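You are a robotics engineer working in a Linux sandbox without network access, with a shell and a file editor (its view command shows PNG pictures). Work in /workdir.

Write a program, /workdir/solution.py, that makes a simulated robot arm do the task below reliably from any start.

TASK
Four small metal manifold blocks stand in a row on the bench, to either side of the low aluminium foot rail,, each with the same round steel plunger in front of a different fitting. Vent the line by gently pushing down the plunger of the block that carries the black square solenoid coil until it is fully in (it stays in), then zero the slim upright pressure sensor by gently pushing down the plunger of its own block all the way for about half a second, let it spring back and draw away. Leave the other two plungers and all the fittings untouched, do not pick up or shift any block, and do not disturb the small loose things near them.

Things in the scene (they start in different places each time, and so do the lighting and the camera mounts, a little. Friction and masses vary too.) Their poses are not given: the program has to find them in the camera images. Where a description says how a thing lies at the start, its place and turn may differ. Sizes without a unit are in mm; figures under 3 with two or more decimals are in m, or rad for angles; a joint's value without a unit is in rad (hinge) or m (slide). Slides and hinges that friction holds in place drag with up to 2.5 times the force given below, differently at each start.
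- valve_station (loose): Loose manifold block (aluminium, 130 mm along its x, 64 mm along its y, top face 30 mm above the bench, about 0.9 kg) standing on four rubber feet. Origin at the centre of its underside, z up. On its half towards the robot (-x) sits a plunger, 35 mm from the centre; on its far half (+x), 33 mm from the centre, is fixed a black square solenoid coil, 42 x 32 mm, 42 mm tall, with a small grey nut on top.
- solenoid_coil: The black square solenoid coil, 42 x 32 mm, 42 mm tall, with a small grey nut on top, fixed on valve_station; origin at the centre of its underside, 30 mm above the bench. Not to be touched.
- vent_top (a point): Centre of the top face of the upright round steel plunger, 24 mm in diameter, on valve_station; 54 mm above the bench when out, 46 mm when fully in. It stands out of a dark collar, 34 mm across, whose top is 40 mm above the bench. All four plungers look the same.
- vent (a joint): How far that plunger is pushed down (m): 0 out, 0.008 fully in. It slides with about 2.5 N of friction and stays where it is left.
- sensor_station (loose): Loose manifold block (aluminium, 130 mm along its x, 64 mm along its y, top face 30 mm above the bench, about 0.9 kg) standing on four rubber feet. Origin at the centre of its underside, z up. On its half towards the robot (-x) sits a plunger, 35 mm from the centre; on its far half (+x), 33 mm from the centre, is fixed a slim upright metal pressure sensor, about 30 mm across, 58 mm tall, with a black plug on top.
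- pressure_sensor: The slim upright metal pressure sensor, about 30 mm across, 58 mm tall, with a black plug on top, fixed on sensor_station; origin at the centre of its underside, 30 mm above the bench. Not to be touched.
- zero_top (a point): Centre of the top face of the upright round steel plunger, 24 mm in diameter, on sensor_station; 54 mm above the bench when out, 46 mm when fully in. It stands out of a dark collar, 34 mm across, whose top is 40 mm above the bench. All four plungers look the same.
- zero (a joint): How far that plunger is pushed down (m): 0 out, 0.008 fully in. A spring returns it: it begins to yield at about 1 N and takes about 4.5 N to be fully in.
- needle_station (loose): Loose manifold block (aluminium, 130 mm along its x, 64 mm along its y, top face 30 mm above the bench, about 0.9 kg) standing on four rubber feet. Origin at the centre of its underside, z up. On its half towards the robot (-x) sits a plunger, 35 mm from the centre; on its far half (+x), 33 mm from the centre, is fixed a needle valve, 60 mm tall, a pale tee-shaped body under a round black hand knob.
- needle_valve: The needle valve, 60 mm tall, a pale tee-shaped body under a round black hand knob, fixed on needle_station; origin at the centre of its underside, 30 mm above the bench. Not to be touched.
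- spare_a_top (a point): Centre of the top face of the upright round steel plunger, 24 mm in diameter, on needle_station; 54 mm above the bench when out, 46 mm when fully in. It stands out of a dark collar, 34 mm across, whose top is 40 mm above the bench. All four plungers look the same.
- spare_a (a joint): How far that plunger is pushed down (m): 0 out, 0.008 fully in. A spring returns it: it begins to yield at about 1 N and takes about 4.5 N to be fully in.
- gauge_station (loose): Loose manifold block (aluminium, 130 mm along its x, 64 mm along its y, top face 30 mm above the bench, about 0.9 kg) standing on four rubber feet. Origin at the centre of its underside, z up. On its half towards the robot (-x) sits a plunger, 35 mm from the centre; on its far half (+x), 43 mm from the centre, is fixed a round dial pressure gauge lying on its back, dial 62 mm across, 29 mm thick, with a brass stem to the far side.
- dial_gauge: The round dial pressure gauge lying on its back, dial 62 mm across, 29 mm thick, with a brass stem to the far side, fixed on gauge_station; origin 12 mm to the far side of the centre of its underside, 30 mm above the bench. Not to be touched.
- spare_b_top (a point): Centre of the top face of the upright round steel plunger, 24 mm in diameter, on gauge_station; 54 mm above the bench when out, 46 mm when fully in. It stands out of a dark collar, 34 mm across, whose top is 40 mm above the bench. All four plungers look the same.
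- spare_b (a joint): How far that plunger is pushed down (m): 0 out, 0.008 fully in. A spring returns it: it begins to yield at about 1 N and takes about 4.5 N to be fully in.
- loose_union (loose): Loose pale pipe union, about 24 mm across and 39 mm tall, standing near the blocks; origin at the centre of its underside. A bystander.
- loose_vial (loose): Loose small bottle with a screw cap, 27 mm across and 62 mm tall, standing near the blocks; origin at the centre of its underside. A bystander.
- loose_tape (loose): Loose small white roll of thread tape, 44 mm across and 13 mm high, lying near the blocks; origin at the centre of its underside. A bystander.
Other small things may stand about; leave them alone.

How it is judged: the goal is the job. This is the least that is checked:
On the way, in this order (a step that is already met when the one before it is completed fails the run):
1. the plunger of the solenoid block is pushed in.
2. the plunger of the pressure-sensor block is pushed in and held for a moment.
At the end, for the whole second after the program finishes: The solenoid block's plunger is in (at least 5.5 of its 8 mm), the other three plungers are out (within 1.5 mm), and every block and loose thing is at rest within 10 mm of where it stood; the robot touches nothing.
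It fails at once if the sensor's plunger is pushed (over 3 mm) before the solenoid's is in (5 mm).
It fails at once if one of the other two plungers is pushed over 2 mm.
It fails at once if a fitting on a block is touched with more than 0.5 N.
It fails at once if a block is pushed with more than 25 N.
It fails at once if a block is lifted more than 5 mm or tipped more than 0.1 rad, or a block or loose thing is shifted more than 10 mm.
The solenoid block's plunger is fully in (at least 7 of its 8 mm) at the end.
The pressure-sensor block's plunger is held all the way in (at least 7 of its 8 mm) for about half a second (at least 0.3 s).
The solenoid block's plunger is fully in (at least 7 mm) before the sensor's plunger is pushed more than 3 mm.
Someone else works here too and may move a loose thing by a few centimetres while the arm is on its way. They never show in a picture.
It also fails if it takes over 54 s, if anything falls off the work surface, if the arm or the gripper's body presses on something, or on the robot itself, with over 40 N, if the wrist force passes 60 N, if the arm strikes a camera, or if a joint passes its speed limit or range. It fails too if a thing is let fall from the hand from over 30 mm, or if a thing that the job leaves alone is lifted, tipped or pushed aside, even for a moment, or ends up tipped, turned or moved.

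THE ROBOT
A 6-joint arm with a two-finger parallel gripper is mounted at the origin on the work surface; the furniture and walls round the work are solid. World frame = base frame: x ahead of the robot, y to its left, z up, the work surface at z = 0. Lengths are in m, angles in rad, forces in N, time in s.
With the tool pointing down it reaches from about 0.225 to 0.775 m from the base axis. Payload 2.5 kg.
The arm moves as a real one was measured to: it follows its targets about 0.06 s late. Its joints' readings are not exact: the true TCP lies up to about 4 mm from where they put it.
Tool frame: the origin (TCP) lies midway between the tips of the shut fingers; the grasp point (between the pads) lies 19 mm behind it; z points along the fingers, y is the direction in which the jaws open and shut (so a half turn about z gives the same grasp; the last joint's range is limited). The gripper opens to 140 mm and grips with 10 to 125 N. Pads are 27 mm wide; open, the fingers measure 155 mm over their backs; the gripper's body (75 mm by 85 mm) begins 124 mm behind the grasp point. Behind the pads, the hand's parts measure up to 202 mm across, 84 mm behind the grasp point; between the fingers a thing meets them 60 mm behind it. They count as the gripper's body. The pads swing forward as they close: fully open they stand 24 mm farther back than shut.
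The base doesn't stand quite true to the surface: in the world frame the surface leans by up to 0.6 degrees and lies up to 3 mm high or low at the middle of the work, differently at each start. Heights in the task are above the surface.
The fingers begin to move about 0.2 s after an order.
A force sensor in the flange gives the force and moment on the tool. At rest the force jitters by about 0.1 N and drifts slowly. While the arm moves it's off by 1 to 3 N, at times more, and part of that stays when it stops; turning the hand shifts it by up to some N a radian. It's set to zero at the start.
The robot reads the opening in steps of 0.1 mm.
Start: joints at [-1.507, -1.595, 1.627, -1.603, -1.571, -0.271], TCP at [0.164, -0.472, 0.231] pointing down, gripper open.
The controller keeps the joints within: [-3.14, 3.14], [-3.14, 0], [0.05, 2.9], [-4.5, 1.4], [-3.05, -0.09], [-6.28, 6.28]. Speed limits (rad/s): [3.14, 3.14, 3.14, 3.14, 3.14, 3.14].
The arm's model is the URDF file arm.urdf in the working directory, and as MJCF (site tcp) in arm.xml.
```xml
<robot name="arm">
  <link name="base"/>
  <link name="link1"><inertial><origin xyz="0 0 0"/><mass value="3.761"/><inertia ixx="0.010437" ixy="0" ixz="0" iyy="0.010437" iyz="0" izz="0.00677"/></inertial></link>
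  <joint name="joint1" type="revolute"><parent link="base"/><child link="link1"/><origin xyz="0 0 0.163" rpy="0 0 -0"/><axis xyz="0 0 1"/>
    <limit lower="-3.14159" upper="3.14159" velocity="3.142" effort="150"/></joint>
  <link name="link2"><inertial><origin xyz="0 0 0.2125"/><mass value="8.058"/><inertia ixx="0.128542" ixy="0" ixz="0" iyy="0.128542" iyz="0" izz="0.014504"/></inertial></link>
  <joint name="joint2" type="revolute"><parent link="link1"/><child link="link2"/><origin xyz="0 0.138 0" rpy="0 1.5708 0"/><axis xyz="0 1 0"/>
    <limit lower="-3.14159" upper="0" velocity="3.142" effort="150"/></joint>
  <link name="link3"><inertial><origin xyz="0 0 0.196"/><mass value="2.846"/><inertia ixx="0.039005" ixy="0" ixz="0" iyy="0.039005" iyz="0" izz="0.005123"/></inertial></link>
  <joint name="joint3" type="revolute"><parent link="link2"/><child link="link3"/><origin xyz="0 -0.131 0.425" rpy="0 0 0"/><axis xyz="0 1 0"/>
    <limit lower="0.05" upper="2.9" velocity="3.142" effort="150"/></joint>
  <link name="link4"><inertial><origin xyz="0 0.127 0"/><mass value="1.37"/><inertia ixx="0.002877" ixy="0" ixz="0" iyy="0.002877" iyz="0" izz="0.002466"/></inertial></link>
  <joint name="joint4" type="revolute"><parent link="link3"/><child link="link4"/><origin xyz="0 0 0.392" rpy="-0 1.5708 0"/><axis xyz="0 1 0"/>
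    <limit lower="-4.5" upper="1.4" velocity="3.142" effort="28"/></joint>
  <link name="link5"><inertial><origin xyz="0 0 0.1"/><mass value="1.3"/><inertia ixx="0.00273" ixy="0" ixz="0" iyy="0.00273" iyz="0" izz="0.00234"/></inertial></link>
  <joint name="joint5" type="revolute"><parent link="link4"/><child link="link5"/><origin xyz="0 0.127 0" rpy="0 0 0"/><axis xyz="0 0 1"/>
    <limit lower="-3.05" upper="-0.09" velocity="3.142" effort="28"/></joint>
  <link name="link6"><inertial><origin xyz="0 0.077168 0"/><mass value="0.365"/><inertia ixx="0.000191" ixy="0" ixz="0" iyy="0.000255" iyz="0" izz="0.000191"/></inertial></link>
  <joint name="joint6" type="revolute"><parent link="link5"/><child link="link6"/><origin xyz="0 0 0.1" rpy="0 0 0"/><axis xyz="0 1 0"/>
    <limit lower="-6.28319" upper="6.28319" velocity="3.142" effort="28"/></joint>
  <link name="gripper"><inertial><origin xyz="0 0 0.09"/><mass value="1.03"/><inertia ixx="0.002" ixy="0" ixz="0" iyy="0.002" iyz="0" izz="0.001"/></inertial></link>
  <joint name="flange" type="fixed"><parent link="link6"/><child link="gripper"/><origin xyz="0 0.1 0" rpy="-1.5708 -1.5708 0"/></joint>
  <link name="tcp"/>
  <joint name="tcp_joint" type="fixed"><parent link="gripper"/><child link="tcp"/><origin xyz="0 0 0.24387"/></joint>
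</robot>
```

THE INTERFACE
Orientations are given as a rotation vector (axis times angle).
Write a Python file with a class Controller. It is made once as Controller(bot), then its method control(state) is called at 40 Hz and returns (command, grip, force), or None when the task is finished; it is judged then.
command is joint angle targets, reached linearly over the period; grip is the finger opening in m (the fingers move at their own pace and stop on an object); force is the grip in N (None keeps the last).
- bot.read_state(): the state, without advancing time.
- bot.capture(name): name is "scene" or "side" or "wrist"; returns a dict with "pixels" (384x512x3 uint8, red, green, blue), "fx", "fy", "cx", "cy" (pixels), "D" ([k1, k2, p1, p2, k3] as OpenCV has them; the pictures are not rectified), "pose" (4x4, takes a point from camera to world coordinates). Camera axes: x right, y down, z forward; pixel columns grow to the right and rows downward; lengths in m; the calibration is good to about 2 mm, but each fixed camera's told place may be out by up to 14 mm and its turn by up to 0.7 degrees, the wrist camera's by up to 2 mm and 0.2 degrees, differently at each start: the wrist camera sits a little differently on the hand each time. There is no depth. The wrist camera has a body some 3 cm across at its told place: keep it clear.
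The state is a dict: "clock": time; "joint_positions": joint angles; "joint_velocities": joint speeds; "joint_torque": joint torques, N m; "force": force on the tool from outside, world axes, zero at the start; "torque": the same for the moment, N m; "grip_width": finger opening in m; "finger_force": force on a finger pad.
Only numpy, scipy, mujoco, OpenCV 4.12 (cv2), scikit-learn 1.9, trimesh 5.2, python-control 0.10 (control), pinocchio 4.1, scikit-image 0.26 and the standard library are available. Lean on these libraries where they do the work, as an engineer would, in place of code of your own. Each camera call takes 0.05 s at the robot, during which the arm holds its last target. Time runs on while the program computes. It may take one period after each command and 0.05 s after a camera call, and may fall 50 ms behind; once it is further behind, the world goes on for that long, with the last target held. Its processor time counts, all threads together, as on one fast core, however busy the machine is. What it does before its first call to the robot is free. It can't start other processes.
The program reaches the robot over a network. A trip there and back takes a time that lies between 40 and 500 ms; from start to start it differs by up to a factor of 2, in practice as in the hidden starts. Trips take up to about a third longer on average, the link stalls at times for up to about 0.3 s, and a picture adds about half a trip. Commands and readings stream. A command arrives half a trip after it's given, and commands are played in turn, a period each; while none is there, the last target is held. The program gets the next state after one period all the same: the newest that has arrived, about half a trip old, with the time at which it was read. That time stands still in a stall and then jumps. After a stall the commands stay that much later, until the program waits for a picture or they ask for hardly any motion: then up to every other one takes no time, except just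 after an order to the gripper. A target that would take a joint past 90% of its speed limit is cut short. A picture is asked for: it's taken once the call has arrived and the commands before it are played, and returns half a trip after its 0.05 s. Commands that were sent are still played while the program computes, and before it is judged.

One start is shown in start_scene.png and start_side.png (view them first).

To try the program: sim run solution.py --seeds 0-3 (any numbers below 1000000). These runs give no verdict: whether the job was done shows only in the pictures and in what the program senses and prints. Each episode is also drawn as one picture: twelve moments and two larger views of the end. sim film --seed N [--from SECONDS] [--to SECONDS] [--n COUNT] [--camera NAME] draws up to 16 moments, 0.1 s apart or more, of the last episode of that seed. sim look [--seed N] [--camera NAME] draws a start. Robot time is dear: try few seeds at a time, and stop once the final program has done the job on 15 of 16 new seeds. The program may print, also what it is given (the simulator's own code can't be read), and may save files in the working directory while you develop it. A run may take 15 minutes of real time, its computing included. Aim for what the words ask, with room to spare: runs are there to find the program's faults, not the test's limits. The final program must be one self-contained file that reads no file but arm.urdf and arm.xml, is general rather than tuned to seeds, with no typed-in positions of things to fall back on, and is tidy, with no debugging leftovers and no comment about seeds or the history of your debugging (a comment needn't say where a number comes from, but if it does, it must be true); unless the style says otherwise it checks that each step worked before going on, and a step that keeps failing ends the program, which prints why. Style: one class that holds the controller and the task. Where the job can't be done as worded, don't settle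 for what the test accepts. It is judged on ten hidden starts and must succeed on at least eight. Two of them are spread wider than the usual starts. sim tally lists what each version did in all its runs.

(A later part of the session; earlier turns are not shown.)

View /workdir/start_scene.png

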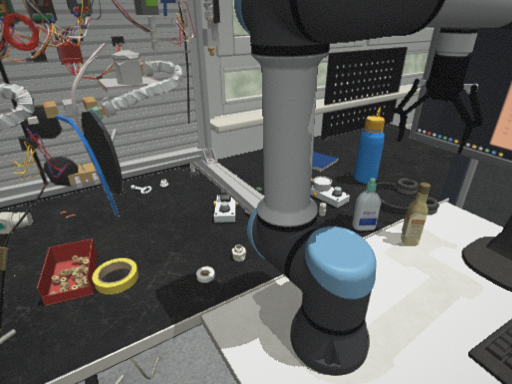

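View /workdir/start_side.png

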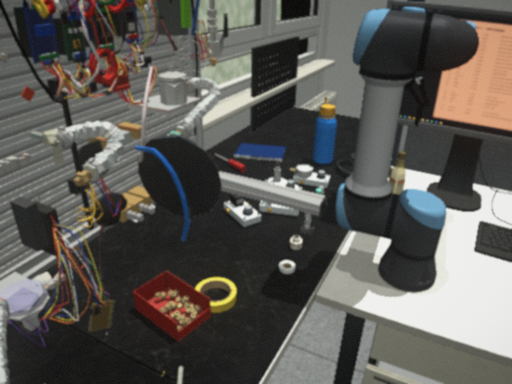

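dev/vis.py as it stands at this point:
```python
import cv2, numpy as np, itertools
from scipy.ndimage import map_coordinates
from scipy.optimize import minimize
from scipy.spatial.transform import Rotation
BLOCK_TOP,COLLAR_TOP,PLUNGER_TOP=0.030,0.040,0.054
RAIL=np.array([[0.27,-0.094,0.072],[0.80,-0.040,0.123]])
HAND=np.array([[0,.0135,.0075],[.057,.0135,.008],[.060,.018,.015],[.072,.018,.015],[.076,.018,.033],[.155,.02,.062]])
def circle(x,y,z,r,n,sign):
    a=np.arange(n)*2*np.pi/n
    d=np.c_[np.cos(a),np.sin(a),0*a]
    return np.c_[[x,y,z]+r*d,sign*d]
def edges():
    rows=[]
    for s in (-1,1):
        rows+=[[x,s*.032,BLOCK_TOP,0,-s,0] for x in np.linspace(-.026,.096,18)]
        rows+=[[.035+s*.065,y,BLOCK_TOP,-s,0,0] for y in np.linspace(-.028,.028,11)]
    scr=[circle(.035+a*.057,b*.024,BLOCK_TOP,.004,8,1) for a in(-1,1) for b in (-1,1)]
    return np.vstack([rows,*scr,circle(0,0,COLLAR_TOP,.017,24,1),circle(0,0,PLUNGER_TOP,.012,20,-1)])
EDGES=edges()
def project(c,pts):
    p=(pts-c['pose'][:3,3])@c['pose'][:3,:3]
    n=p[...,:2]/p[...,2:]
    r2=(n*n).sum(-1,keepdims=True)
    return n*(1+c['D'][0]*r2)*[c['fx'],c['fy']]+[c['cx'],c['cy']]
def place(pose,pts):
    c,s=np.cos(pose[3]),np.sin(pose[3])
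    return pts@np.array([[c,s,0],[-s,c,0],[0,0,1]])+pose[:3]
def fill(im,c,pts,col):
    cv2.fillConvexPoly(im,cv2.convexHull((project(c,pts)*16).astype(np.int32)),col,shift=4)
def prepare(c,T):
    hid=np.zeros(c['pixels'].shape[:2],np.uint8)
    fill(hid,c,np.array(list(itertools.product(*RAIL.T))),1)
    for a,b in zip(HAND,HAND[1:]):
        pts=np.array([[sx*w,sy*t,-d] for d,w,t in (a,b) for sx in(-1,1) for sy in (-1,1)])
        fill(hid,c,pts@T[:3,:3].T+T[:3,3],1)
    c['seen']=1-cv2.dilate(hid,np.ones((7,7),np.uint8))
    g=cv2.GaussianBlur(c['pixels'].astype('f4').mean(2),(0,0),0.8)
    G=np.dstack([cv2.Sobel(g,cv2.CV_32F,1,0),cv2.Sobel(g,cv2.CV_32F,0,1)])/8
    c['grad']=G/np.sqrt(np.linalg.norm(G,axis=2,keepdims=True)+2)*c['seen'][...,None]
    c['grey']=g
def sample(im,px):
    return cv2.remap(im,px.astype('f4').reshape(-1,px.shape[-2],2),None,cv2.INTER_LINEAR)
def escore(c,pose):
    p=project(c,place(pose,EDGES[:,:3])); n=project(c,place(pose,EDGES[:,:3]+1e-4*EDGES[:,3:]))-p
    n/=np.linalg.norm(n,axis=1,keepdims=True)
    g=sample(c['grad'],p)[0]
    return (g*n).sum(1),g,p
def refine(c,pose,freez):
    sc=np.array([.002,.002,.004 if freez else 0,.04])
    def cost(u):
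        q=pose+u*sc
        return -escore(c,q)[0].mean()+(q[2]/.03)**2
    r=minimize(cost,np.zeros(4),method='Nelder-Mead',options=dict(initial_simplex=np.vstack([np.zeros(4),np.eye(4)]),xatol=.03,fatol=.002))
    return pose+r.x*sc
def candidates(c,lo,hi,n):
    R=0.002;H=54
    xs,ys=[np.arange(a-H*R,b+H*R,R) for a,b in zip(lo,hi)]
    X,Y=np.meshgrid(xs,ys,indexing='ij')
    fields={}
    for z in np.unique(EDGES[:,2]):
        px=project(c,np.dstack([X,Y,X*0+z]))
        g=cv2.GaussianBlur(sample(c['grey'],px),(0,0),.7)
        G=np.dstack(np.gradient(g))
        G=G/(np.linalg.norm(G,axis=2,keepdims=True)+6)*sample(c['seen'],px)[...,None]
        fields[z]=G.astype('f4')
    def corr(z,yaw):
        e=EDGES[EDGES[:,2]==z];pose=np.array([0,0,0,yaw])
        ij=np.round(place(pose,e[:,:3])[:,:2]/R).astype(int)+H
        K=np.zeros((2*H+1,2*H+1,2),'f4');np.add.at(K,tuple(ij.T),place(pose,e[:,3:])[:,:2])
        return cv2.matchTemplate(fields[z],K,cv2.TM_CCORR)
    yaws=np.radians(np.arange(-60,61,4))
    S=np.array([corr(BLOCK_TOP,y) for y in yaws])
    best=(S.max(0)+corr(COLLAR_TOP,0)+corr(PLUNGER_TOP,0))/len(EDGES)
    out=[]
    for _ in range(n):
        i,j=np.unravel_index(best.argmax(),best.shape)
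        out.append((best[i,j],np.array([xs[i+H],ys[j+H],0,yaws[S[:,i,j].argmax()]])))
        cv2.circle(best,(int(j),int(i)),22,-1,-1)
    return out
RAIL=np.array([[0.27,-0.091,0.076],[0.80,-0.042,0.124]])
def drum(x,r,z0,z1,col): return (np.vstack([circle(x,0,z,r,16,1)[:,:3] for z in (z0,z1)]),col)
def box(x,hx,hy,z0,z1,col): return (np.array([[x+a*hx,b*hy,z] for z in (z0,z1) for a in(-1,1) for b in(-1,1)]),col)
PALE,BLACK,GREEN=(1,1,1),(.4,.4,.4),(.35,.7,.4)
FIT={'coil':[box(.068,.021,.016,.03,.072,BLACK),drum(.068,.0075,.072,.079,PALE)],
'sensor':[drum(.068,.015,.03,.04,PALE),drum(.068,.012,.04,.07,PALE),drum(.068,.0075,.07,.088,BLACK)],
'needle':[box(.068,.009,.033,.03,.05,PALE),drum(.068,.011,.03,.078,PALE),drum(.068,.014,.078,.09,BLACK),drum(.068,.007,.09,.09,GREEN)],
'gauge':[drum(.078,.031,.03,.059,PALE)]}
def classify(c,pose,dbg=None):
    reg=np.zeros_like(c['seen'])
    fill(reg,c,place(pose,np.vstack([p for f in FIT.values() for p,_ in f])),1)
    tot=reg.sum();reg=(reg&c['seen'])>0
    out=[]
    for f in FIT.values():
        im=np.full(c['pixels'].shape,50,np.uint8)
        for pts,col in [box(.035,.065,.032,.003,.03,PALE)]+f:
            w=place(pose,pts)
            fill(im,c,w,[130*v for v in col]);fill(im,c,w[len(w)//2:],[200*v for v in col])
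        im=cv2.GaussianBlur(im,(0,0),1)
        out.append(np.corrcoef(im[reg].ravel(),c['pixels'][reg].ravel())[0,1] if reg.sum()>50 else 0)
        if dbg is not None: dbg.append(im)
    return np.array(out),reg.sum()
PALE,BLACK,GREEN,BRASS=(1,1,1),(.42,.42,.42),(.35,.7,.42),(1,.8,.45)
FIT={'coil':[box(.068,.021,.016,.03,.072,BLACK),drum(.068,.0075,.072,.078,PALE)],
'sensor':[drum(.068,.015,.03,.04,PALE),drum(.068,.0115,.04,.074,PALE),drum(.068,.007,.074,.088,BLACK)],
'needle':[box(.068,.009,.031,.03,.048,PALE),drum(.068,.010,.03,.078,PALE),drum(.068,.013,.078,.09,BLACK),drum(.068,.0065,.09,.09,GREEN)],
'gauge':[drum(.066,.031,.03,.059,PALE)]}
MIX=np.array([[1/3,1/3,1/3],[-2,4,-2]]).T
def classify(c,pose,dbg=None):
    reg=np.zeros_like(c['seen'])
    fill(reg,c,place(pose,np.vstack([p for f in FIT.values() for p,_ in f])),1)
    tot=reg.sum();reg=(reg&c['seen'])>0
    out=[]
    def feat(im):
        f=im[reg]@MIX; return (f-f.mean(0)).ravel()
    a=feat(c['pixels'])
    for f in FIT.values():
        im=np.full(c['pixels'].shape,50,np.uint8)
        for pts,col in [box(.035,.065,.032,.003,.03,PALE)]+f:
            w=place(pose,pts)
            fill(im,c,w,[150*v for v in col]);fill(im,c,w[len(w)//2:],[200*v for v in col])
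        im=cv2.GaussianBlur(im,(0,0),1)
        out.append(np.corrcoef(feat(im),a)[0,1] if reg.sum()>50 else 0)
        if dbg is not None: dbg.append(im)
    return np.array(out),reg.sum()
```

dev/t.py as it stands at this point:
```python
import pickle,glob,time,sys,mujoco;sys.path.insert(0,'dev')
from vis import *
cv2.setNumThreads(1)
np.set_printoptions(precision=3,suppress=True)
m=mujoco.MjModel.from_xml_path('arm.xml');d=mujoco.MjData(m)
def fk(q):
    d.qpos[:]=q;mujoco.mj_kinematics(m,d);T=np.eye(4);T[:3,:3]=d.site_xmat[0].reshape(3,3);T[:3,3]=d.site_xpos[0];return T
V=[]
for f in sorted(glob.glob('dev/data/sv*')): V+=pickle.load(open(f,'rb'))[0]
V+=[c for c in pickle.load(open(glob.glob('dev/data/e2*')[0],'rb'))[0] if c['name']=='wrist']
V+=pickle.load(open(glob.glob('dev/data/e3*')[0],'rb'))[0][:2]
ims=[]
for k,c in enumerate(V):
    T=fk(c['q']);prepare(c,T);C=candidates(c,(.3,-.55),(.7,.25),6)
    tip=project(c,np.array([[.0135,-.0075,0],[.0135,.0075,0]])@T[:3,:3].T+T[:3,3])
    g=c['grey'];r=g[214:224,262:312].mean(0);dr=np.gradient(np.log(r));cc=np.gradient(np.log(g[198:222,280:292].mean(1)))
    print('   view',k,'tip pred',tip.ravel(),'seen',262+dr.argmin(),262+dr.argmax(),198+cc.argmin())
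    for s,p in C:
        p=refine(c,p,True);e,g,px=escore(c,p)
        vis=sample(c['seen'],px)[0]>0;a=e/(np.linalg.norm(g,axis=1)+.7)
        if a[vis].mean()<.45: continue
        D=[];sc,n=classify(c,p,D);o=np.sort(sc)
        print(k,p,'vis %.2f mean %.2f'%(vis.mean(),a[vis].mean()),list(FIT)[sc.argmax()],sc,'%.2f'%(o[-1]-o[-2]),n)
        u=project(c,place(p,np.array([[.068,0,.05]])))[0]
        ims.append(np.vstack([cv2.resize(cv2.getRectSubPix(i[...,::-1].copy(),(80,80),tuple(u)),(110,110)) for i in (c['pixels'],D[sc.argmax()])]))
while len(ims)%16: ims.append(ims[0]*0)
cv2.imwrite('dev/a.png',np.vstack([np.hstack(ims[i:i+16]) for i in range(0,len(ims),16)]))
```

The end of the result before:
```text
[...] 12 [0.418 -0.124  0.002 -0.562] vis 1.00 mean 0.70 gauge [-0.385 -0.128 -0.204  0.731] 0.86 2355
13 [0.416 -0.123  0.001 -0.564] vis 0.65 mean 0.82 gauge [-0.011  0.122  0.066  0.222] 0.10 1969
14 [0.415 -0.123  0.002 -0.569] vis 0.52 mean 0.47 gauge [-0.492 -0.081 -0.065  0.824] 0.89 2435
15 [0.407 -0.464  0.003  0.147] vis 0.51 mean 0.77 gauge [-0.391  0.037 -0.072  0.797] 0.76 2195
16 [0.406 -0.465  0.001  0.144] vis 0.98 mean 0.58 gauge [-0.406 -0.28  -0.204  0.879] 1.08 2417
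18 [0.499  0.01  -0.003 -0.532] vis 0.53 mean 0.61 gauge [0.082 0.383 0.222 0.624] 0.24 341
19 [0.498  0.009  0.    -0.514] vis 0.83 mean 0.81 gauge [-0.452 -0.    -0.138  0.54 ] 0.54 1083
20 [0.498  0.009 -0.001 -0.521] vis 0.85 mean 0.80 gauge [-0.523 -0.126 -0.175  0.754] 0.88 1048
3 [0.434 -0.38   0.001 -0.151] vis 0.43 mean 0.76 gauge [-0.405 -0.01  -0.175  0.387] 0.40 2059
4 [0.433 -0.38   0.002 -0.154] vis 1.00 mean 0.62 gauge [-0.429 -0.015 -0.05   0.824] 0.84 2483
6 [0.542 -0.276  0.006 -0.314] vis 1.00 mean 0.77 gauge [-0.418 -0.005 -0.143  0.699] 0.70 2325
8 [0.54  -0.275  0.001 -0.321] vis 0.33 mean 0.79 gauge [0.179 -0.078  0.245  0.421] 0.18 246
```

```bash
cd /workdir; cat > solution.py <<'E'
"""Vent the line at the solenoid block, then zero the pressure sensor.

The wrist camera finds the blocks by their edges and tells them apart by their fittings.
Each plunger is pushed with the shut fingertips, the hand leaning as little as it can
while staying clear of the furniture and the fittings, until the wrist feels the end stop.

A block pose is [x, y, z, yaw] of the point on the bench under its plunger.
A hand pose is [x, y, z, lean, roll, yaw] of the TCP; with all angles zero the fingers
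point down and the jaws lie along y. Lean tips the wrist towards -x, roll towards -y.
"""
import itertools
from types import SimpleNamespace

import cv2
import mujoco
import numpy as np
from scipy.optimize import minimize
from scipy.spatial.transform import Rotation

PERIOD = 0.025
GRIP_FORCE = 60.0
ATTEMPTS = 3

# Blocks.
BLOCK_TOP, COLLAR_TOP, PLUNGER_TOP = 0.030, 0.040, 0.054
PLUNGER_RADIUS, COLLAR_RADIUS, STROKE = 0.012, 0.017, 0.008
BLOCK_X, BLOCK_HALF_LENGTH, BLOCK_HALF_WIDTH = 0.035, 0.065, 0.032
FITTING_X = 0.068
PALE, BLACK, GREEN = (1.0, 1.0, 1.0), (0.42, 0.42, 0.42), (0.35, 0.70, 0.42)

# Fixed furniture to keep clear of, as (low corner, high corner).
RAIL = ((0.27, -0.090, 0.077), (0.80, -0.043, 0.122))
FURNITURE = (
    ((0.70, -0.10, 0.08), (0.85, -0.03, 1.00)),  # post at the far end of the rail
    ((0.52, 0.04, 0.36), (0.85, 0.45, 1.00)),    # hose and shelf over the left of the bench
    ((0.41, 0.25, 0.10), (0.85, 0.45, 0.40)),    # disc hanging from the hose
    ((0.41, -0.67, 0.00), (0.51, -0.57, 0.27)),  # water bottle
)
WORK_AREA = ((0.30, -0.56), (0.72, 0.26))
LANE_X, LANE_Z = 0.40, 0.20  # line along which the upright hand can cross the bench

# Sections of the shut hand: distance behind the TCP, half sizes along tool x and y.
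FINGERS = ((0.0, 0.0135, 0.0075), (0.057, 0.0135, 0.008), (0.060, 0.018, 0.015),
           (0.072, 0.018, 0.015), (0.076, 0.018, 0.033), (0.142, 0.020, 0.058))
WRIST = ((0.143, 0.038, 0.063), (0.175, 0.038, 0.063), (0.19, 0.045, 0.045), (0.50, 0.05, 0.05))
CAMERA_PLACE, CAMERA_HALF = (0.075, -0.015, -0.224), 0.02

# Hand poses for the survey. Those after the first three serve only while a block is missing.
VIEWS = ((0.43, -0.37, 0.30, 0.20, 0.0, 0.0), (0.49, -0.20, 0.30, 0.25, 0.0, 0.0),
         (0.44, 0.05, 0.28, 0.22, 0.0, 0.0), (0.46, 0.02, 0.19, 0.35, -0.40, 0.0),
         (0.38, 0.05, 0.24, 0.05, -0.15, 0.0), (0.40, -0.16, 0.20, 0.10, 0.55, 0.0),
         (0.55, -0.16, 0.20, 0.25, 0.55, 0.0))

# Pressing.
FAR_LOOK, NEAR_LOOK = 0.10, 0.025  # stand-offs along the fingers
RUN_UP = 0.005                     # the vertical stroke starts this far above the plunger
OVERLAP = 0.0055                   # least width of plunger under the fingertips
STOP_RISE, FORCE_LIMIT = 3.0, 11.0
HOLD = 0.5


class Controller:
    def __init__(self, bot):
        cv2.setNumThreads(1)
        self.model = mujoco.MjModel.from_xml_path("arm.xml")
        self.data = mujoco.MjData(self.model)
        self.edges = self.block_edges()
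        self.fittings = self.fitting_shapes()
        self.hand_points = self.hand_surface()
        self.blocks = {}

        self.bot = bot
        self.state = bot.read_state()
        self.joints = np.array(self.state["joint_positions"])
        position, rotation = self.forward(self.joints)
        pitch, roll, yaw = Rotation.from_matrix(rotation * [1, -1, -1]).as_euler("YXZ")
        self.hand = np.r_[position, -pitch, roll, yaw]
        self.steps = self.task()

    def control(self, state):
        self.state = state
        try:
            next(self.steps)
        except StopIteration:
            return None
        except RuntimeError as reason:
            print(f"Stopped: {reason}")
            return None
        return self.joints, 0.0, GRIP_FORCE

    # ---------------------------------------------------------------- the task

    def task(self):
        yield from self.survey()
        yield from self.operate("solenoid", sprung=False)
        yield from self.operate("sensor", sprung=True)
        print("Done: line vented, sensor zeroed.")

    def survey(self):
        """Look over the bench until all four blocks are identified."""
        sightings = []
        for count, view in enumerate(VIEWS, 1):
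            yield from self.travel(np.array(view))
            sightings += yield from self.look()
            self.blocks = self.identify(sightings)
            if count >= 3 and len(self.blocks) == len(self.fittings):
                return
        for name in ("solenoid", "sensor"):
            if name not in self.blocks:
                raise RuntimeError(f"the {name} block was not found")

    def operate(self, name, sprung):
        """Push the plunger of the named block fully in and draw away."""
        first_touch = -np.inf
        for _ in range(ATTEMPTS):
            touch = yield from self.line_up(name)
            if touch is None:
                fault = "the block was not where it had been seen"
            elif not (yield from self.move(self.raised(touch, RUN_UP), speed=0.04, guard=5.0)):
                fault = "the hand met something on its way in"
            else:
                push = yield from self.push(touch, sprung)
                # A plunger that stays in is only met at full height the first time.
                first_touch = push.touch if sprung else max(first_touch, push.touch)
                fault = self.judge(push, first_touch, sprung)
            yield from self.draw_back()
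            if fault is None:
                print(f"{name}: pushed in {1000 * (first_touch - push.stop):.1f} mm, "
                      f"at most {push.peak:.1f} N, {push.dwell:.2f} s on the end stop")
                return
            print(f"{name}: {fault}")
        raise RuntimeError(f"the {name} plunger could not be pushed: {fault}")

    def line_up(self, name):
        """Bring the fingertips close to the plunger, checking on the way that the block is
        the right one and has not been moved. Returns the hand pose of first touch, or None."""
        for _ in range(ATTEMPTS):
            planned = self.blocks[name]
            stance = self.plan(name)
            yield from self.travel_by_lane(self.backed(stance, FAR_LOOK))
            seen = self.identify((yield from self.look()))
            if name not in seen:
                yield from self.travel(self.lane(self.hand))
                yield from self.survey()
                continue
            self.blocks.update(seen)
            touch = stance + np.r_[(seen[name] - planned)[:3], 0, 0, 0]
            unmoved = np.linalg.norm((seen[name] - planned)[:2]) < 0.008
            if unmoved and self.room(touch, self.obstacles(name)) > 0:
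                break
        else:
            return None
        if not (yield from self.move(self.backed(touch, NEAR_LOOK), speed=0.1, guard=10.0)):
            return None
        for sighting in (yield from self.look()):
            if np.linalg.norm((sighting.pose - seen[name])[:2]) < 0.004:
                return touch
        return None

    def push(self, touch, sprung):
        """Go straight down to the end stop, hold, and rise again. Returns what was felt."""
        yield from self.wait(0.3)
        rest = []
        for _ in range(8):
            rest.append(self.state["force"][2])
            yield
        felt = []  # rows of time, TCP height, upward force

        def feel():
            height = self.forward(self.state["joint_positions"])[0][2]
            felt.append((self.state["clock"], height, self.state["force"][2] - np.mean(rest)))
            return np.array(felt).T

        # Creep over the last part, and wait out link stalls, so that little motion
        # is still on its way to the arm when the stop is felt.
        stopped = False
        while not stopped and self.hand[2] > touch[2] - STROKE - 0.0045:
            times, heights, forces = feel()
            sliding = forces[(heights > heights[-1] + 0.0006) & (heights < heights[-1] + 0.0025)]
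            limit = FORCE_LIMIT
            if heights[-1] < touch[2] - 0.0045 and len(sliding) and np.median(sliding) > 1.5:
                limit = min(limit, np.median(sliding) + STOP_RISE)
            stopped = forces[-2:].min() > limit
            stalled = len(times) > 3 and times[-1] == times[-4]
            if not stopped and not stalled:
                speed = 0.006 if self.hand[2] > touch[2] - 0.003 else 0.0015
                self.aim(self.raised(self.hand, -speed * PERIOD))
            yield
        descent = len(felt)
        while stopped and self.state["clock"] < times[-1] + HOLD / 2:
            feel()
            yield
        while self.hand[2] < touch[2] + RUN_UP:
            self.aim(self.raised(self.hand, 0.012 * PERIOD))
            feel()
            yield
        for _ in range(16):
            times, heights, forces = feel()
            yield

        stop = heights[descent - 1]
        rising = np.arange(len(felt)) >= descent
        following = forces[rising & (heights > stop + 0.0015) & (heights < stop + 0.005)]
        on_stop = times[heights < stop + 0.0001]
        return SimpleNamespace(
            stopped=stopped, stop=stop, peak=forces.max(), dwell=np.ptp(on_stop),
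            touch=self.touch_height(heights[:descent], forces[:descent], sprung),
            came_back=len(following) > 0 and np.median(following) - np.median(forces[-8:]) > 1.6)

    @staticmethod
    def touch_height(heights, forces, sprung):
        """Height of first touch: where the plunger's force curve best fits the descent."""
        free = heights > heights[-1] + 0.0006
        if free.sum() < 10:
            return heights[-1]
        depth = heights[free, None] - heights[free]
        curves = (depth > 0) * (1 + sprung * 3.5 * depth / STROKE)
        curves -= curves.mean(axis=1, keepdims=True)
        match = curves @ forces[free] / (np.linalg.norm(curves, axis=1) + 1e-9)
        felt_load = np.median(forces[free][-10:]) > 1.5
        return heights[free][match.argmax()] if felt_load else heights[-1]

    @staticmethod
    def judge(push, first_touch, sprung):
        """Why a push did not do its job, or None if it did."""
        if not push.stopped:
            return "no end stop was felt"
        travel = first_touch - push.stop
        # The spring yields too softly for its first touch to be felt exactly.
        if travel < (0.006 if sprung else 0.007):
            return f"the plunger stopped after {1000 * travel:.1f} mm"
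        if push.came_back != sprung:
            return "the plunger did not spring back" if sprung else "the plunger did not stay in"
        if sprung and push.dwell < 0.35:
            return "the plunger was not held long enough"
        return None

    # ---------------------------------------------------------------- choosing the hand's stance

    def plan(self, name):
        """Hand pose of first touch: the plainest with ample room, or else the roomiest."""
        block, obstacles = self.blocks[name], self.obstacles(name)
        options = [(lean, roll, yaw, share)
                   for lean in range(0, 41, 5) for roll in range(-45, 46, 5)
                   for yaw in (0, -90, 90) for share in (0.0, 0.5, 1.0)
                   if np.hypot(lean, roll) <= 46 and roll * yaw <= 0]
        options.sort(key=lambda o: np.hypot(o[0], o[1]) + 20 * o[3] + 10 * (o[2] != 0))
        rail_y = (RAIL[0][1] + RAIL[1][1]) / 2
        best, best_room = None, 0.0
        for lean, roll, yaw, share in options:
            side = np.sign(block[1] - rail_y)
            if roll * side > 0 and abs(block[1] - rail_y) > 0.008:
                continue
            touch = self.stance(block, np.radians([lean, roll, yaw]),
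                                share * (-np.sign(roll) or side))
            room = self.room(touch, obstacles)
            if room >= 1:
                return touch
            if room > best_room:
                best, best_room = touch, room
        if best is None:
            raise RuntimeError(f"there is no clear way to the {name} plunger")
        return best

    def stance(self, block, angles, share):
        """Hand pose at which the fingertips, shifted along y by a share of the most that
        leaves them on the plunger, first touch its top."""
        rotation = self.rotation(angles)
        _, half_x, half_y = FINGERS[0]
        grid = np.linspace(-1, 1, 15)
        face = np.array([(u * half_x, v * half_y, 0) for u in grid for v in grid]) @ rotation.T
        reach = np.abs(rotation[1, :2] * [half_x, half_y]).max()
        shift = np.array([0, share * (PLUNGER_RADIUS + reach - OVERLAP)])
        over = np.linalg.norm(face[:, :2] + shift, axis=1) <= PLUNGER_RADIUS
        return np.r_[block[:2] + shift, block[2] + PLUNGER_TOP - face[over, 2].min(), angles]

    def obstacles(self, name):
        """Boxes to keep clear of: (frame, low corner, high corner, least gap, ample gap)."""
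        bench = np.array([0, 0, self.blocks[name][2], 0])
        boxes = [(bench, *RAIL, 0.0, 0.008)]
        boxes += [(bench, *corners, 0.0, 0.012) for corners in FURNITURE]
        for other, pose in self.blocks.items():
            for corners, _ in self.fittings[other]:
                boxes.append((pose, corners.min(axis=0), corners.max(axis=0), 0.005, 0.015))
            if other != name:
                plunger = self.drum(0, PLUNGER_RADIUS, BLOCK_TOP, PLUNGER_TOP)
                boxes.append((pose, plunger.min(axis=0), plunger.max(axis=0), 0.005, 0.015))
        return boxes

    def room(self, touch, obstacles):
        """Clearance over the approach and the stroke: 0 is the least allowed, 1 is ample."""
        rotation = self.rotation(touch[3:])
        points = self.hand_points @ rotation.T + touch[:3]
        bench_height = obstacles[0][0][2]
        wrist = touch[:3] - 0.344 * rotation[:, 2]
        if points[:, 2].min() - STROKE < bench_height + BLOCK_TOP + 0.005 or wrist[0] < 0.30:
            return -1.0
        room = 1.0
        for frame, low, high, least, ample in obstacles:
            local = self.place(frame * [0, 0, 0, -1], points - frame[:3])
            outside = np.maximum(np.subtract(low, [0, 0, RUN_UP]) - local,
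                                 local - np.add(high, [0, 0, STROKE])).clip(min=0)
            gap = np.sqrt(np.einsum("ij,ij->i", outside, outside).min())
            room = min(room, (gap - least) / (ample - least))
            if room <= 0:
                break
        return room

    # ---------------------------------------------------------------- motion

    def forward(self, joints):
        self.data.qpos[:] = joints
        mujoco.mj_kinematics(self.model, self.data)
        site = self.data.site("tcp")
        return site.xpos.copy(), site.xmat.reshape(3, 3).copy()

    @staticmethod
    def rotation(angles):
        lean, roll, yaw = angles
        return Rotation.from_euler("YXZ", [-lean, roll, yaw]).as_matrix() * [1, -1, -1]

    def aim(self, hand):
        """Set the joint targets to a hand pose close to the present one."""
        goal, jacobian, joints = self.rotation(hand[3:]), np.zeros((6, 6)), self.joints
        for _ in range(3):
            position, rotation = self.forward(joints)
            turn = Rotation.from_matrix(goal @ rotation.T).as_rotvec()
            mujoco.mj_comPos(self.model, self.data)
            mujoco.mj_jacSite(self.model, self.data, jacobian[:3], jacobian[3:], 0)
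            joints = joints + np.linalg.solve(jacobian, np.r_[hand[:3] - position, turn])
        low, high = self.model.jnt_range.T
        too_fast = np.abs(joints - self.joints).max() > 2.8 * PERIOD
        if too_fast or np.any(joints < low) or np.any(joints > high):
            raise RuntimeError("the arm cannot follow the path")
        self.joints, self.hand = joints, hand

    @staticmethod
    def raised(hand, height):
        return hand + [0, 0, height, 0, 0, 0]

    def backed(self, touch, distance):
        """The pose on the line of approach that lies a distance back along the fingers."""
        return self.raised(touch, RUN_UP) - distance * np.r_[self.rotation(touch[3:])[:, 2], 0, 0, 0]

    @staticmethod
    def lane(hand):
        return np.array([LANE_X, np.clip(hand[1], -0.42, 0.12), LANE_Z, 0, 0, hand[5]])

    @staticmethod
    def wait(seconds):
        for _ in range(round(seconds / PERIOD)):
            yield

    def move(self, goal, speed=0.28, guard=20.0):
        """Move smoothly in a straight line. Gives up, returning False, if the wrist force
        changes by more than the guard."""
        start, change, rest = self.hand, goal - self.hand, self.state["force"]
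        seconds = max(np.linalg.norm(change[:3]) / speed, np.linalg.norm(change[3:]) / 1.1, 0.5)
        strained = 0
        for u in np.linspace(0, 1, round(seconds / PERIOD) + 1)[1:]:
            strained = strained + 1 if np.linalg.norm(self.state["force"] - rest) > guard else 0
            if strained >= 4:
                return False
            self.aim(start + change * u ** 3 * (10 - 15 * u + 6 * u ** 2))
            yield
        return True

    def travel(self, goal):
        if not (yield from self.move(goal)):
            raise RuntimeError("the hand met something on its way")

    def travel_by_lane(self, goal):
        """Travel over the rail and in front of the overhang, unless the goal is close by."""
        change = goal - self.hand
        if np.linalg.norm(change[:3]) > 0.06 or np.linalg.norm(change[3:]) > 0.2:
            for waypoint in (self.lane(self.hand), self.lane(goal)):
                yield from self.travel(waypoint)
        yield from self.travel(goal)

    def draw_back(self):
        """Withdraw along the fingers until they are above the rail and the fittings."""
        axis = self.rotation(self.hand[3:])[:, 2]
        distance = max(0.0, (0.15 - self.hand[2]) / -axis[2])
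        yield from self.move(self.hand - distance * np.r_[axis, 0, 0, 0], speed=0.14, guard=np.inf)

    # ---------------------------------------------------------------- vision

    def look(self):
        """Take a wrist picture at rest and return the blocks sighted in it."""
        yield from self.wait(0.15)
        view = self.prepare(self.bot.capture("wrist"))
        fits = [self.fit(view, guess) for guess in self.search(view) + list(self.blocks.values())]
        sightings = []
        for fit in sorted(fits, key=lambda fit: -fit.visible * fit.agreement):
            if fit.visible > 0.2 and fit.agreement > 0.47 and \
                    not any(self.overlap(fit.pose, other.pose) for other in sightings):
                fit.name, fit.certainty = self.classify(view, fit.pose)
                sightings.append(fit)
        yield
        return sightings

    def identify(self, sightings):
        """Give each name to the block that shows it most surely, and no block two names."""
        blocks = {}
        for sighting in sorted(sightings, key=lambda sighting: -sighting.certainty):
            if sighting.certainty > 0.07 and sighting.name not in blocks and \
                    not any(self.overlap(sighting.pose, pose) for pose in blocks.values()):
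                blocks[sighting.name] = sighting.pose
        return blocks

    def overlap(self, pose, other):
        centre = np.array([BLOCK_X, 0, 0])
        return np.linalg.norm(self.place(pose, centre) - self.place(other, centre)) < 0.06

    def prepare(self, picture):
        """Undistort a picture, mask what the rail and the hand hide, and take its gradients."""
        matrix = np.array([[picture["fx"], 0, picture["cx"]],
                           [0, picture["fy"], picture["cy"]], [0, 0, 1]])
        pixels = cv2.undistort(picture["pixels"], matrix, np.asarray(picture["D"]))
        view = SimpleNamespace(pixels=pixels, camera=matrix @ np.linalg.inv(picture["pose"])[:3])

        hidden = np.zeros(pixels.shape[:2], np.uint8)
        (x0, *low), (x1, *high) = RAIL
        for ends in itertools.pairwise(np.linspace(x0, x1, 12)):
            self.paint(hidden, view, np.array(list(itertools.product(ends, *zip(low, high)))), 1)
        for sections in itertools.pairwise(FINGERS + WRIST[:1]):
            corners = np.array([(u * half_x, v * half_y, -back) for back, half_x, half_y in sections
                                for u in (-1, 1) for v in (-1, 1)])
            self.paint(hidden, view, corners @ self.rotation(self.hand[3:]).T + self.hand[:3], 1)
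        view.open = 1 - cv2.dilate(hidden, np.ones((7, 7), np.uint8))

        view.grey = cv2.GaussianBlur(pixels.astype(np.float32).mean(axis=2), (0, 0), 0.8)
        slope = np.dstack(np.gradient(view.grey)[::-1])
        # Compressed, so that edges in shadow count nearly as much as lit ones.
        view.slope = slope / np.sqrt(np.linalg.norm(slope, axis=2, keepdims=True) + 2)
        view.slope *= view.open[..., None]
        return view

    def search(self, view, count=6):
        """Rough block poses: the edge model correlated with plan views of the work area."""
        cell, rim = 0.002, 54
        origin = np.subtract(WORK_AREA[0], rim * cell)
        rows, columns = (np.ptp(WORK_AREA, axis=0) / cell).astype(int) + 2 * rim

        def plan_slope(height):
            warp = view.camera @ [[0, cell, origin[0]], [cell, 0, origin[1]], [0, 0, height], [0, 0, 1]]
            grey, visible = (cv2.warpPerspective(image, warp, (columns, rows),
                                                 flags=cv2.INTER_LINEAR | cv2.WARP_INVERSE_MAP)
                             for image in (view.grey, view.open))
            slope = np.dstack(np.gradient(cv2.GaussianBlur(grey, (0, 0), 0.7)))
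            return slope / (np.linalg.norm(slope, axis=2, keepdims=True) + 6) * visible[..., None]

        def match(height, yaws):
            slope, edges = plan_slope(height), self.edges[self.edges[:, 2] == height]
            for yaw in yaws:
                turn = np.array([0, 0, 0, yaw])
                cells = np.round(self.place(turn, edges[:, :3])[:, :2] / cell).astype(int) + rim
                template = np.zeros((2 * rim + 1, 2 * rim + 1, 2), np.float32)
                np.add.at(template, tuple(cells.T), self.place(turn, edges[:, 3:])[:, :2])
                yield cv2.matchTemplate(slope, template, cv2.TM_CCORR)

        yaws = np.radians(np.arange(-60, 61, 4))
        outline = np.array(list(match(BLOCK_TOP, yaws)))
        score = outline.max(axis=0) + next(match(COLLAR_TOP, [0])) + next(match(PLUNGER_TOP, [0]))
        guesses = []
        for _ in range(count):
            row, column = np.unravel_index(score.argmax(), score.shape)
            x, y = np.add(WORK_AREA[0], [row * cell, column * cell])
            guesses.append(np.array([x, y, 0, yaws[outline[:, row, column].argmax()]]))
            cv2.circle(score, (int(column), int(row)), 22, -1, cv2.FILLED)
        return guesses

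    def fit(self, view, guess):
        """Refine a block pose; tell how much of its edges is in sight and how well they agree."""
        def measure(pose):
            spots = self.project(view, self.place(pose, self.edges[:, :3]))
            normals = self.project(view, self.place(pose, self.edges[:, :3] + 1e-4 * self.edges[:, 3:]))
            normals -= spots
            normals /= np.linalg.norm(normals, axis=1, keepdims=True)
            spots = spots[None].astype(np.float32)
            slopes = cv2.remap(view.slope, spots, None, cv2.INTER_LINEAR)[0]
            return spots, slopes, (slopes * normals).sum(axis=1)

        def cost(step):
            pose = guess + step * scale
            return (pose[2] / 0.03) ** 2 - measure(pose)[2].mean()

        scale = np.array([0.002, 0.002, 0.004, 0.04])
        options = {"initial_simplex": np.eye(5, 4), "xatol": 0.03, "fatol": 0.002}
        pose = guess + scale * minimize(cost, np.zeros(4), method="Nelder-Mead", options=options).x
        spots, slopes, along = measure(pose)
        visible = cv2.remap(view.open, spots, None, cv2.INTER_NEAREST)[0] > 0
        agreement = (along / (np.linalg.norm(slopes, axis=1) + 0.7)).sum() / max(visible.sum(), 1)
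        return SimpleNamespace(pose=pose, visible=visible.mean(), agreement=agreement)

    def classify(self, view, pose):
        """Name a block's fitting by drawing each kind on it and comparing with the picture."""
        bounds = self.place(pose, np.vstack([corners for parts in self.fittings.values()
                                             for corners, _ in parts]))
        region = np.zeros_like(view.open)
        self.paint(region, view, bounds, 1)
        region = (region & view.open) > 0
        area = cv2.contourArea(cv2.convexHull(self.project(view, bounds).astype(np.float32)))
        if region.sum() < 0.15 * area:
            return None, 0.0

        def features(image):
            tone_and_green = image[region] @ [[1 / 3, -2], [1 / 3, 4], [1 / 3, -2]]
            return (tone_and_green - tone_and_green.mean(axis=0)).ravel()

        body = self.box(BLOCK_X, BLOCK_HALF_LENGTH, BLOCK_HALF_WIDTH, 0.003, BLOCK_TOP)
        scores = []
        for name, parts in self.fittings.items():
            drawing = np.full_like(view.pixels, 50)
            for corners, colour in [(body, PALE)] + parts:
                corners = self.place(pose, corners)
                self.paint(drawing, view, corners, np.multiply(colour, 150).tolist())
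                self.paint(drawing, view, corners[len(corners) // 2:], np.multiply(colour, 200).tolist())
            drawn, seen = features(cv2.GaussianBlur(drawing, (0, 0), 1)), features(view.pixels)
            scores.append((drawn @ seen / (np.linalg.norm(drawn) * np.linalg.norm(seen) + 1e-9), name))
        (second, _), (first, name) = sorted(scores)[-2:]
        return name, (first - second) * min(1.0, region.sum() / area)

    @staticmethod
    def project(view, points):
        rays = points @ view.camera[:, :3].T + view.camera[:, 3]
        return rays[:, :2] / np.maximum(rays[:, 2:], 0.01)

    def paint(self, image, view, corners, colour):
        hull = cv2.convexHull((16 * self.project(view, corners)).astype(np.int32))
        cv2.fillConvexPoly(image, hull, colour, shift=4)

    # ---------------------------------------------------------------- shapes

    @staticmethod
    def place(pose, points):
        cos, sin = np.cos(pose[3]), np.sin(pose[3])
        return points @ np.array([[cos, sin, 0], [-sin, cos, 0], [0, 0, 1]]) + pose[:3]

    @staticmethod
    def ring(count):
        angles = np.linspace(0, 2 * np.pi, count, endpoint=False)
        return np.c_[np.cos(angles), np.sin(angles), np.zeros(count)]

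    def drum(self, x, radius, bottom, top):
        return np.vstack([radius * self.ring(16) + [x, 0, z] for z in (bottom, top)])

    @staticmethod
    def box(x, half_x, half_y, bottom, top):
        return np.array([(x + u * half_x, v * half_y, z)
                         for z in (bottom, top) for u in (-1, 1) for v in (-1, 1)])

    def block_edges(self):
        """Edges common to all blocks: rows of a point and the direction of the paler side."""
        def circle(centre, radius, count, outwards):
            return np.c_[centre + radius * self.ring(count), outwards * self.ring(count)]

        edges = [circle([0, 0, COLLAR_TOP], COLLAR_RADIUS, 24, 1),
                 circle([0, 0, PLUNGER_TOP], PLUNGER_RADIUS, 20, -1)]
        for side in (-1, 1):
            edges += [(BLOCK_X + x, side * BLOCK_HALF_WIDTH, BLOCK_TOP, 0, -side, 0)
                      for x in np.linspace(-0.061, 0.061, 18)]
            edges += [(BLOCK_X + side * BLOCK_HALF_LENGTH, y, BLOCK_TOP, -side, 0, 0)
                      for y in np.linspace(-0.028, 0.028, 11)]
            edges += [circle([BLOCK_X + side * 0.057, y, BLOCK_TOP], 0.004, 8, 1)  # screw heads
                      for y in (-0.024, 0.024)]
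        return np.vstack(edges)

    def fitting_shapes(self):
        """Each fitting as convex parts with their colours, from the bottom up."""
        x = FITTING_X
        return {
            "solenoid": [(self.box(x, 0.021, 0.016, BLOCK_TOP, 0.072), BLACK),
                         (self.drum(x, 0.0075, 0.072, 0.078), PALE)],
            "sensor": [(self.drum(x, 0.015, BLOCK_TOP, 0.040), PALE),
                       (self.drum(x, 0.0115, 0.040, 0.074), PALE),
                       (self.drum(x, 0.007, 0.074, 0.088), BLACK)],
            "needle": [(self.box(x, 0.009, 0.031, BLOCK_TOP, 0.048), PALE),
                       (self.drum(x, 0.010, BLOCK_TOP, 0.078), PALE),
                       (self.drum(x, 0.013, 0.078, 0.090), BLACK),
                       (self.drum(x, 0.0065, 0.090, 0.090), GREEN)],
            "gauge": [(self.drum(0.066, 0.031, BLOCK_TOP, 0.059), PALE)],
        }

    @staticmethod
    def hand_surface():
        """Points, in the tool frame, on the space that hand and camera sweep when drawn back."""
        backs, half_x, half_y = np.transpose(FINGERS + WRIST)
        square = np.array([(u, v) for u in np.linspace(-1, 1, 5) for v in np.linspace(-1, 1, 5)
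                           if max(abs(u), abs(v)) == 1])
        points = []
        for back in np.r_[0:0.08:0.003, 0.076, 0.085:0.18:0.008, 0.19:0.5:0.02]:
            half = np.interp(back, backs, half_x), np.interp(back, backs, half_y)
            points.append(np.c_[square * half, np.full(len(square), -back)])
        for back in np.linspace(-CAMERA_HALF, FAR_LOOK + CAMERA_HALF, 6):
            points.append(np.c_[square * CAMERA_HALF, np.full(len(square), -back)] + CAMERA_PLACE)
        return np.vstack(points)
E
cat > dev/off.py <<'E'
import sys,pickle,glob,time,numpy as np;sys.path.insert(0,'.')
import solution as S
from scipy.spatial.transform import Rotation
np.set_printoptions(precision=3,suppress=True,linewidth=150)
class B:
    def read_state(s): return {'force':np.zeros(3),'joint_positions':np.array([-1.507,-1.595,1.627,-1.603,-1.571,-0.271])}
    def capture(s,n): return s.pic
def run(g):
    try:
        while True: next(g)
    except StopIteration as e: return e.value
def sethand(c,q):
    p,R=c.forward(q);a=Rotation.from_matrix(R*[1,-1,-1]).as_euler('YXZ');c.hand=np.r_[p,-a[0],a[1],a[2]];c.joints=q
if __name__=='__main__':
  for f in sorted(glob.glob('dev/data/sv*')):
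    b=B();c=S.Controller(b);si=[];t=time.time()
    for p in pickle.load(open(f,'rb'))[0]:
        b.pic=p;sethand(c,p['q']);si+=run(c.look());c.blocks=c.identify(si)
    print(f,time.time()-t,[(s.name,round(float(s.certainty),2)) for s in si])
    for n in c.blocks:
        t=time.time()
        try: h=c.plan(n);print('  ',n,c.blocks[n],h[:3]-c.blocks[n][:3],np.degrees(h[3:]),'room %.2f'%c.room(h,c.obstacles(n)),'%.2fs'%(time.time()-t))
        except RuntimeError as e: print('  ',c.blocks[n],e)
E
python dev/off.py
```

```text
dev/data/sv11.pkl 1.0310592651367188 [('sensor', 0.44), ('needle', 0.42), ('solenoid', 0.37), ('needle', 0.49), ('sensor', 0.3), ('gauge', 0.93), ('solenoid', 0.25), ('needle', 0.35), ('gauge', 0.78)]
   gauge [ 0.585  0.116 -0.001  0.349] [0.    0.    0.057] [ 25.   0. -90.] room 1.00 0.05s
   needle [ 0.47  -0.176 -0.002 -0.067] [0.    0.    0.054] [0. 0. 0.] room 1.00 0.01s
   sensor [ 0.467 -0.454  0.001  0.088] [0.    0.    0.054] [0. 0. 0.] room 1.00 0.00s
   solenoid [ 0.517 -0.087 -0.003 -0.072] [ 0.    -0.014  0.053] [ 0. 20.  0.] room 1.00 0.06s
dev/data/sv20.pkl 1.0365252494812012 [('sensor', 0.26), ('needle', 0.3), ('gauge', 0.4), ('needle', 0.37), ('sensor', 0.26), ('gauge', 0.83), ('solenoid', 0.27), ('solenoid', 0.4), ('sensor', 0.36), ('needle', 0.1)]
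   gauge [ 0.433 -0.379  0.003 -0.153] [0.    0.    0.054] [0. 0. 0.] room 1.00 0.01s
   solenoid [0.51  0.093 0.002 0.435] [0.    0.    0.055] [ 10.   0. -90.] room 1.00 0.01s
   needle [ 0.599 -0.249  0.006 -0.261] [0.    0.    0.054] [0. 0. 0.] room 1.00 0.00s
   sensor [ 0.469 -0.204  0.003  0.609] [0.    0.    0.054] [0. 0. 0.] room 1.00 0.00s
dev/data/sv23.pkl 1.0617554187774658 [('gauge', 0.7), ('needle', 0.47), ('solenoid', 0.12), ('gauge', 0.62), ('needle', 0.3), ('sensor', 0.3), ('solenoid', 0.15), ('sensor', 0.33), (None, 0.0), (None, 0.0)]
   gauge [ 0.542 -0.276  0.006 -0.316] [0.    0.    0.054] [0. 0. 0.] room 1.00 0.01s
   needle [ 0.465 -0.387  0.007 -0.382] [0.    0.    0.054] [0. 0. 0.] room 1.00 0.00s
   sensor [0.539 0.093 0.005 0.306] [0.    0.    0.056] [ 15.   0. -90.] room 1.00 0.02s
   solenoid [ 0.637 -0.078  0.002 -0.367] [ 0.    -0.012  0.054] [ 0. 45.  0.] room 0.65 0.13s
dev/data/sv28.pkl 1.0562937259674072 [('needle', 0.55), ('solenoid', 0.48), ('sensor', 0.37), ('solenoid', 0.53), ('needle', 0.3), ('gauge', 1.01), ('sensor', 0.41), ('gauge', 0.79), ('solenoid', 0.42), ('sensor', 0.03)]
   gauge [0.554 0.12  0.004 0.212] [0.    0.    0.057] [ 20.   0. -90.] room 1.00 0.03s
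   needle [ 0.456 -0.428  0.002  0.132] [0.    0.    0.054] [0. 0. 0.] room 1.00 0.01s
   solenoid [ 0.573 -0.127  0.005 -0.499] [0.    0.    0.055] [0. 5. 0.] room 1.00 0.01s
   sensor [ 0.398 -0.302  0.001  0.162] [0.    0.    0.054] [0. 0. 0.] room 1.00 0.01s
dev/data/sv43.pkl 1.0179226398468018 [('solenoid', 0.49), ('sensor', 0.28), ('gauge', 0.86), ('sensor', 0.41), ('solenoid', 0.52), ('gauge', 0.1), ('needle', 0.35), ('gauge', 0.9), (None, 0.0)]
   gauge [ 0.415 -0.121  0.005 -0.575] [0.    0.    0.054] [  0.   0. -90.] room 1.00 0.01s
   solenoid [ 0.536 -0.385  0.007  0.033] [0.    0.    0.054] [0. 0. 0.] room 1.00 0.00s
   sensor [ 0.433 -0.293  0.003  0.043] [0.    0.    0.054] [0. 0. 0.] room 1.00 0.00s
   needle [ 0.602 -0.045  0.005  0.258] [0.    0.019 0.053] [ 30. -25.  90.] room 1.00 0.12s
dev/data/sv6.pkl 1.0381667613983154 [('sensor', 0.36), ('solenoid', 0.16), ('gauge', 0.76), ('sensor', 0.44), ('needle', 0.14), ('gauge', 1.02), ('solenoid', 0.05), ('needle', 0.61), ('sensor', 0.32)]
   gauge [ 0.406 -0.465  0.001  0.144] [0.    0.    0.054] [0. 0. 0.] room 1.00 0.01s
   needle [ 0.433  0.14   0.004 -0.017] [0.    0.    0.055] [5. 0. 0.] room 1.00 0.01s
   sensor [ 0.487 -0.183  0.003 -0.314] [0.    0.    0.054] [0. 0. 0.] room 1.00 0.00s
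   solenoid [ 0.536 -0.09   0.001  0.206] [ 0.    -0.02   0.052] [  0.  10. -90.] room 1.00 0.07s
```

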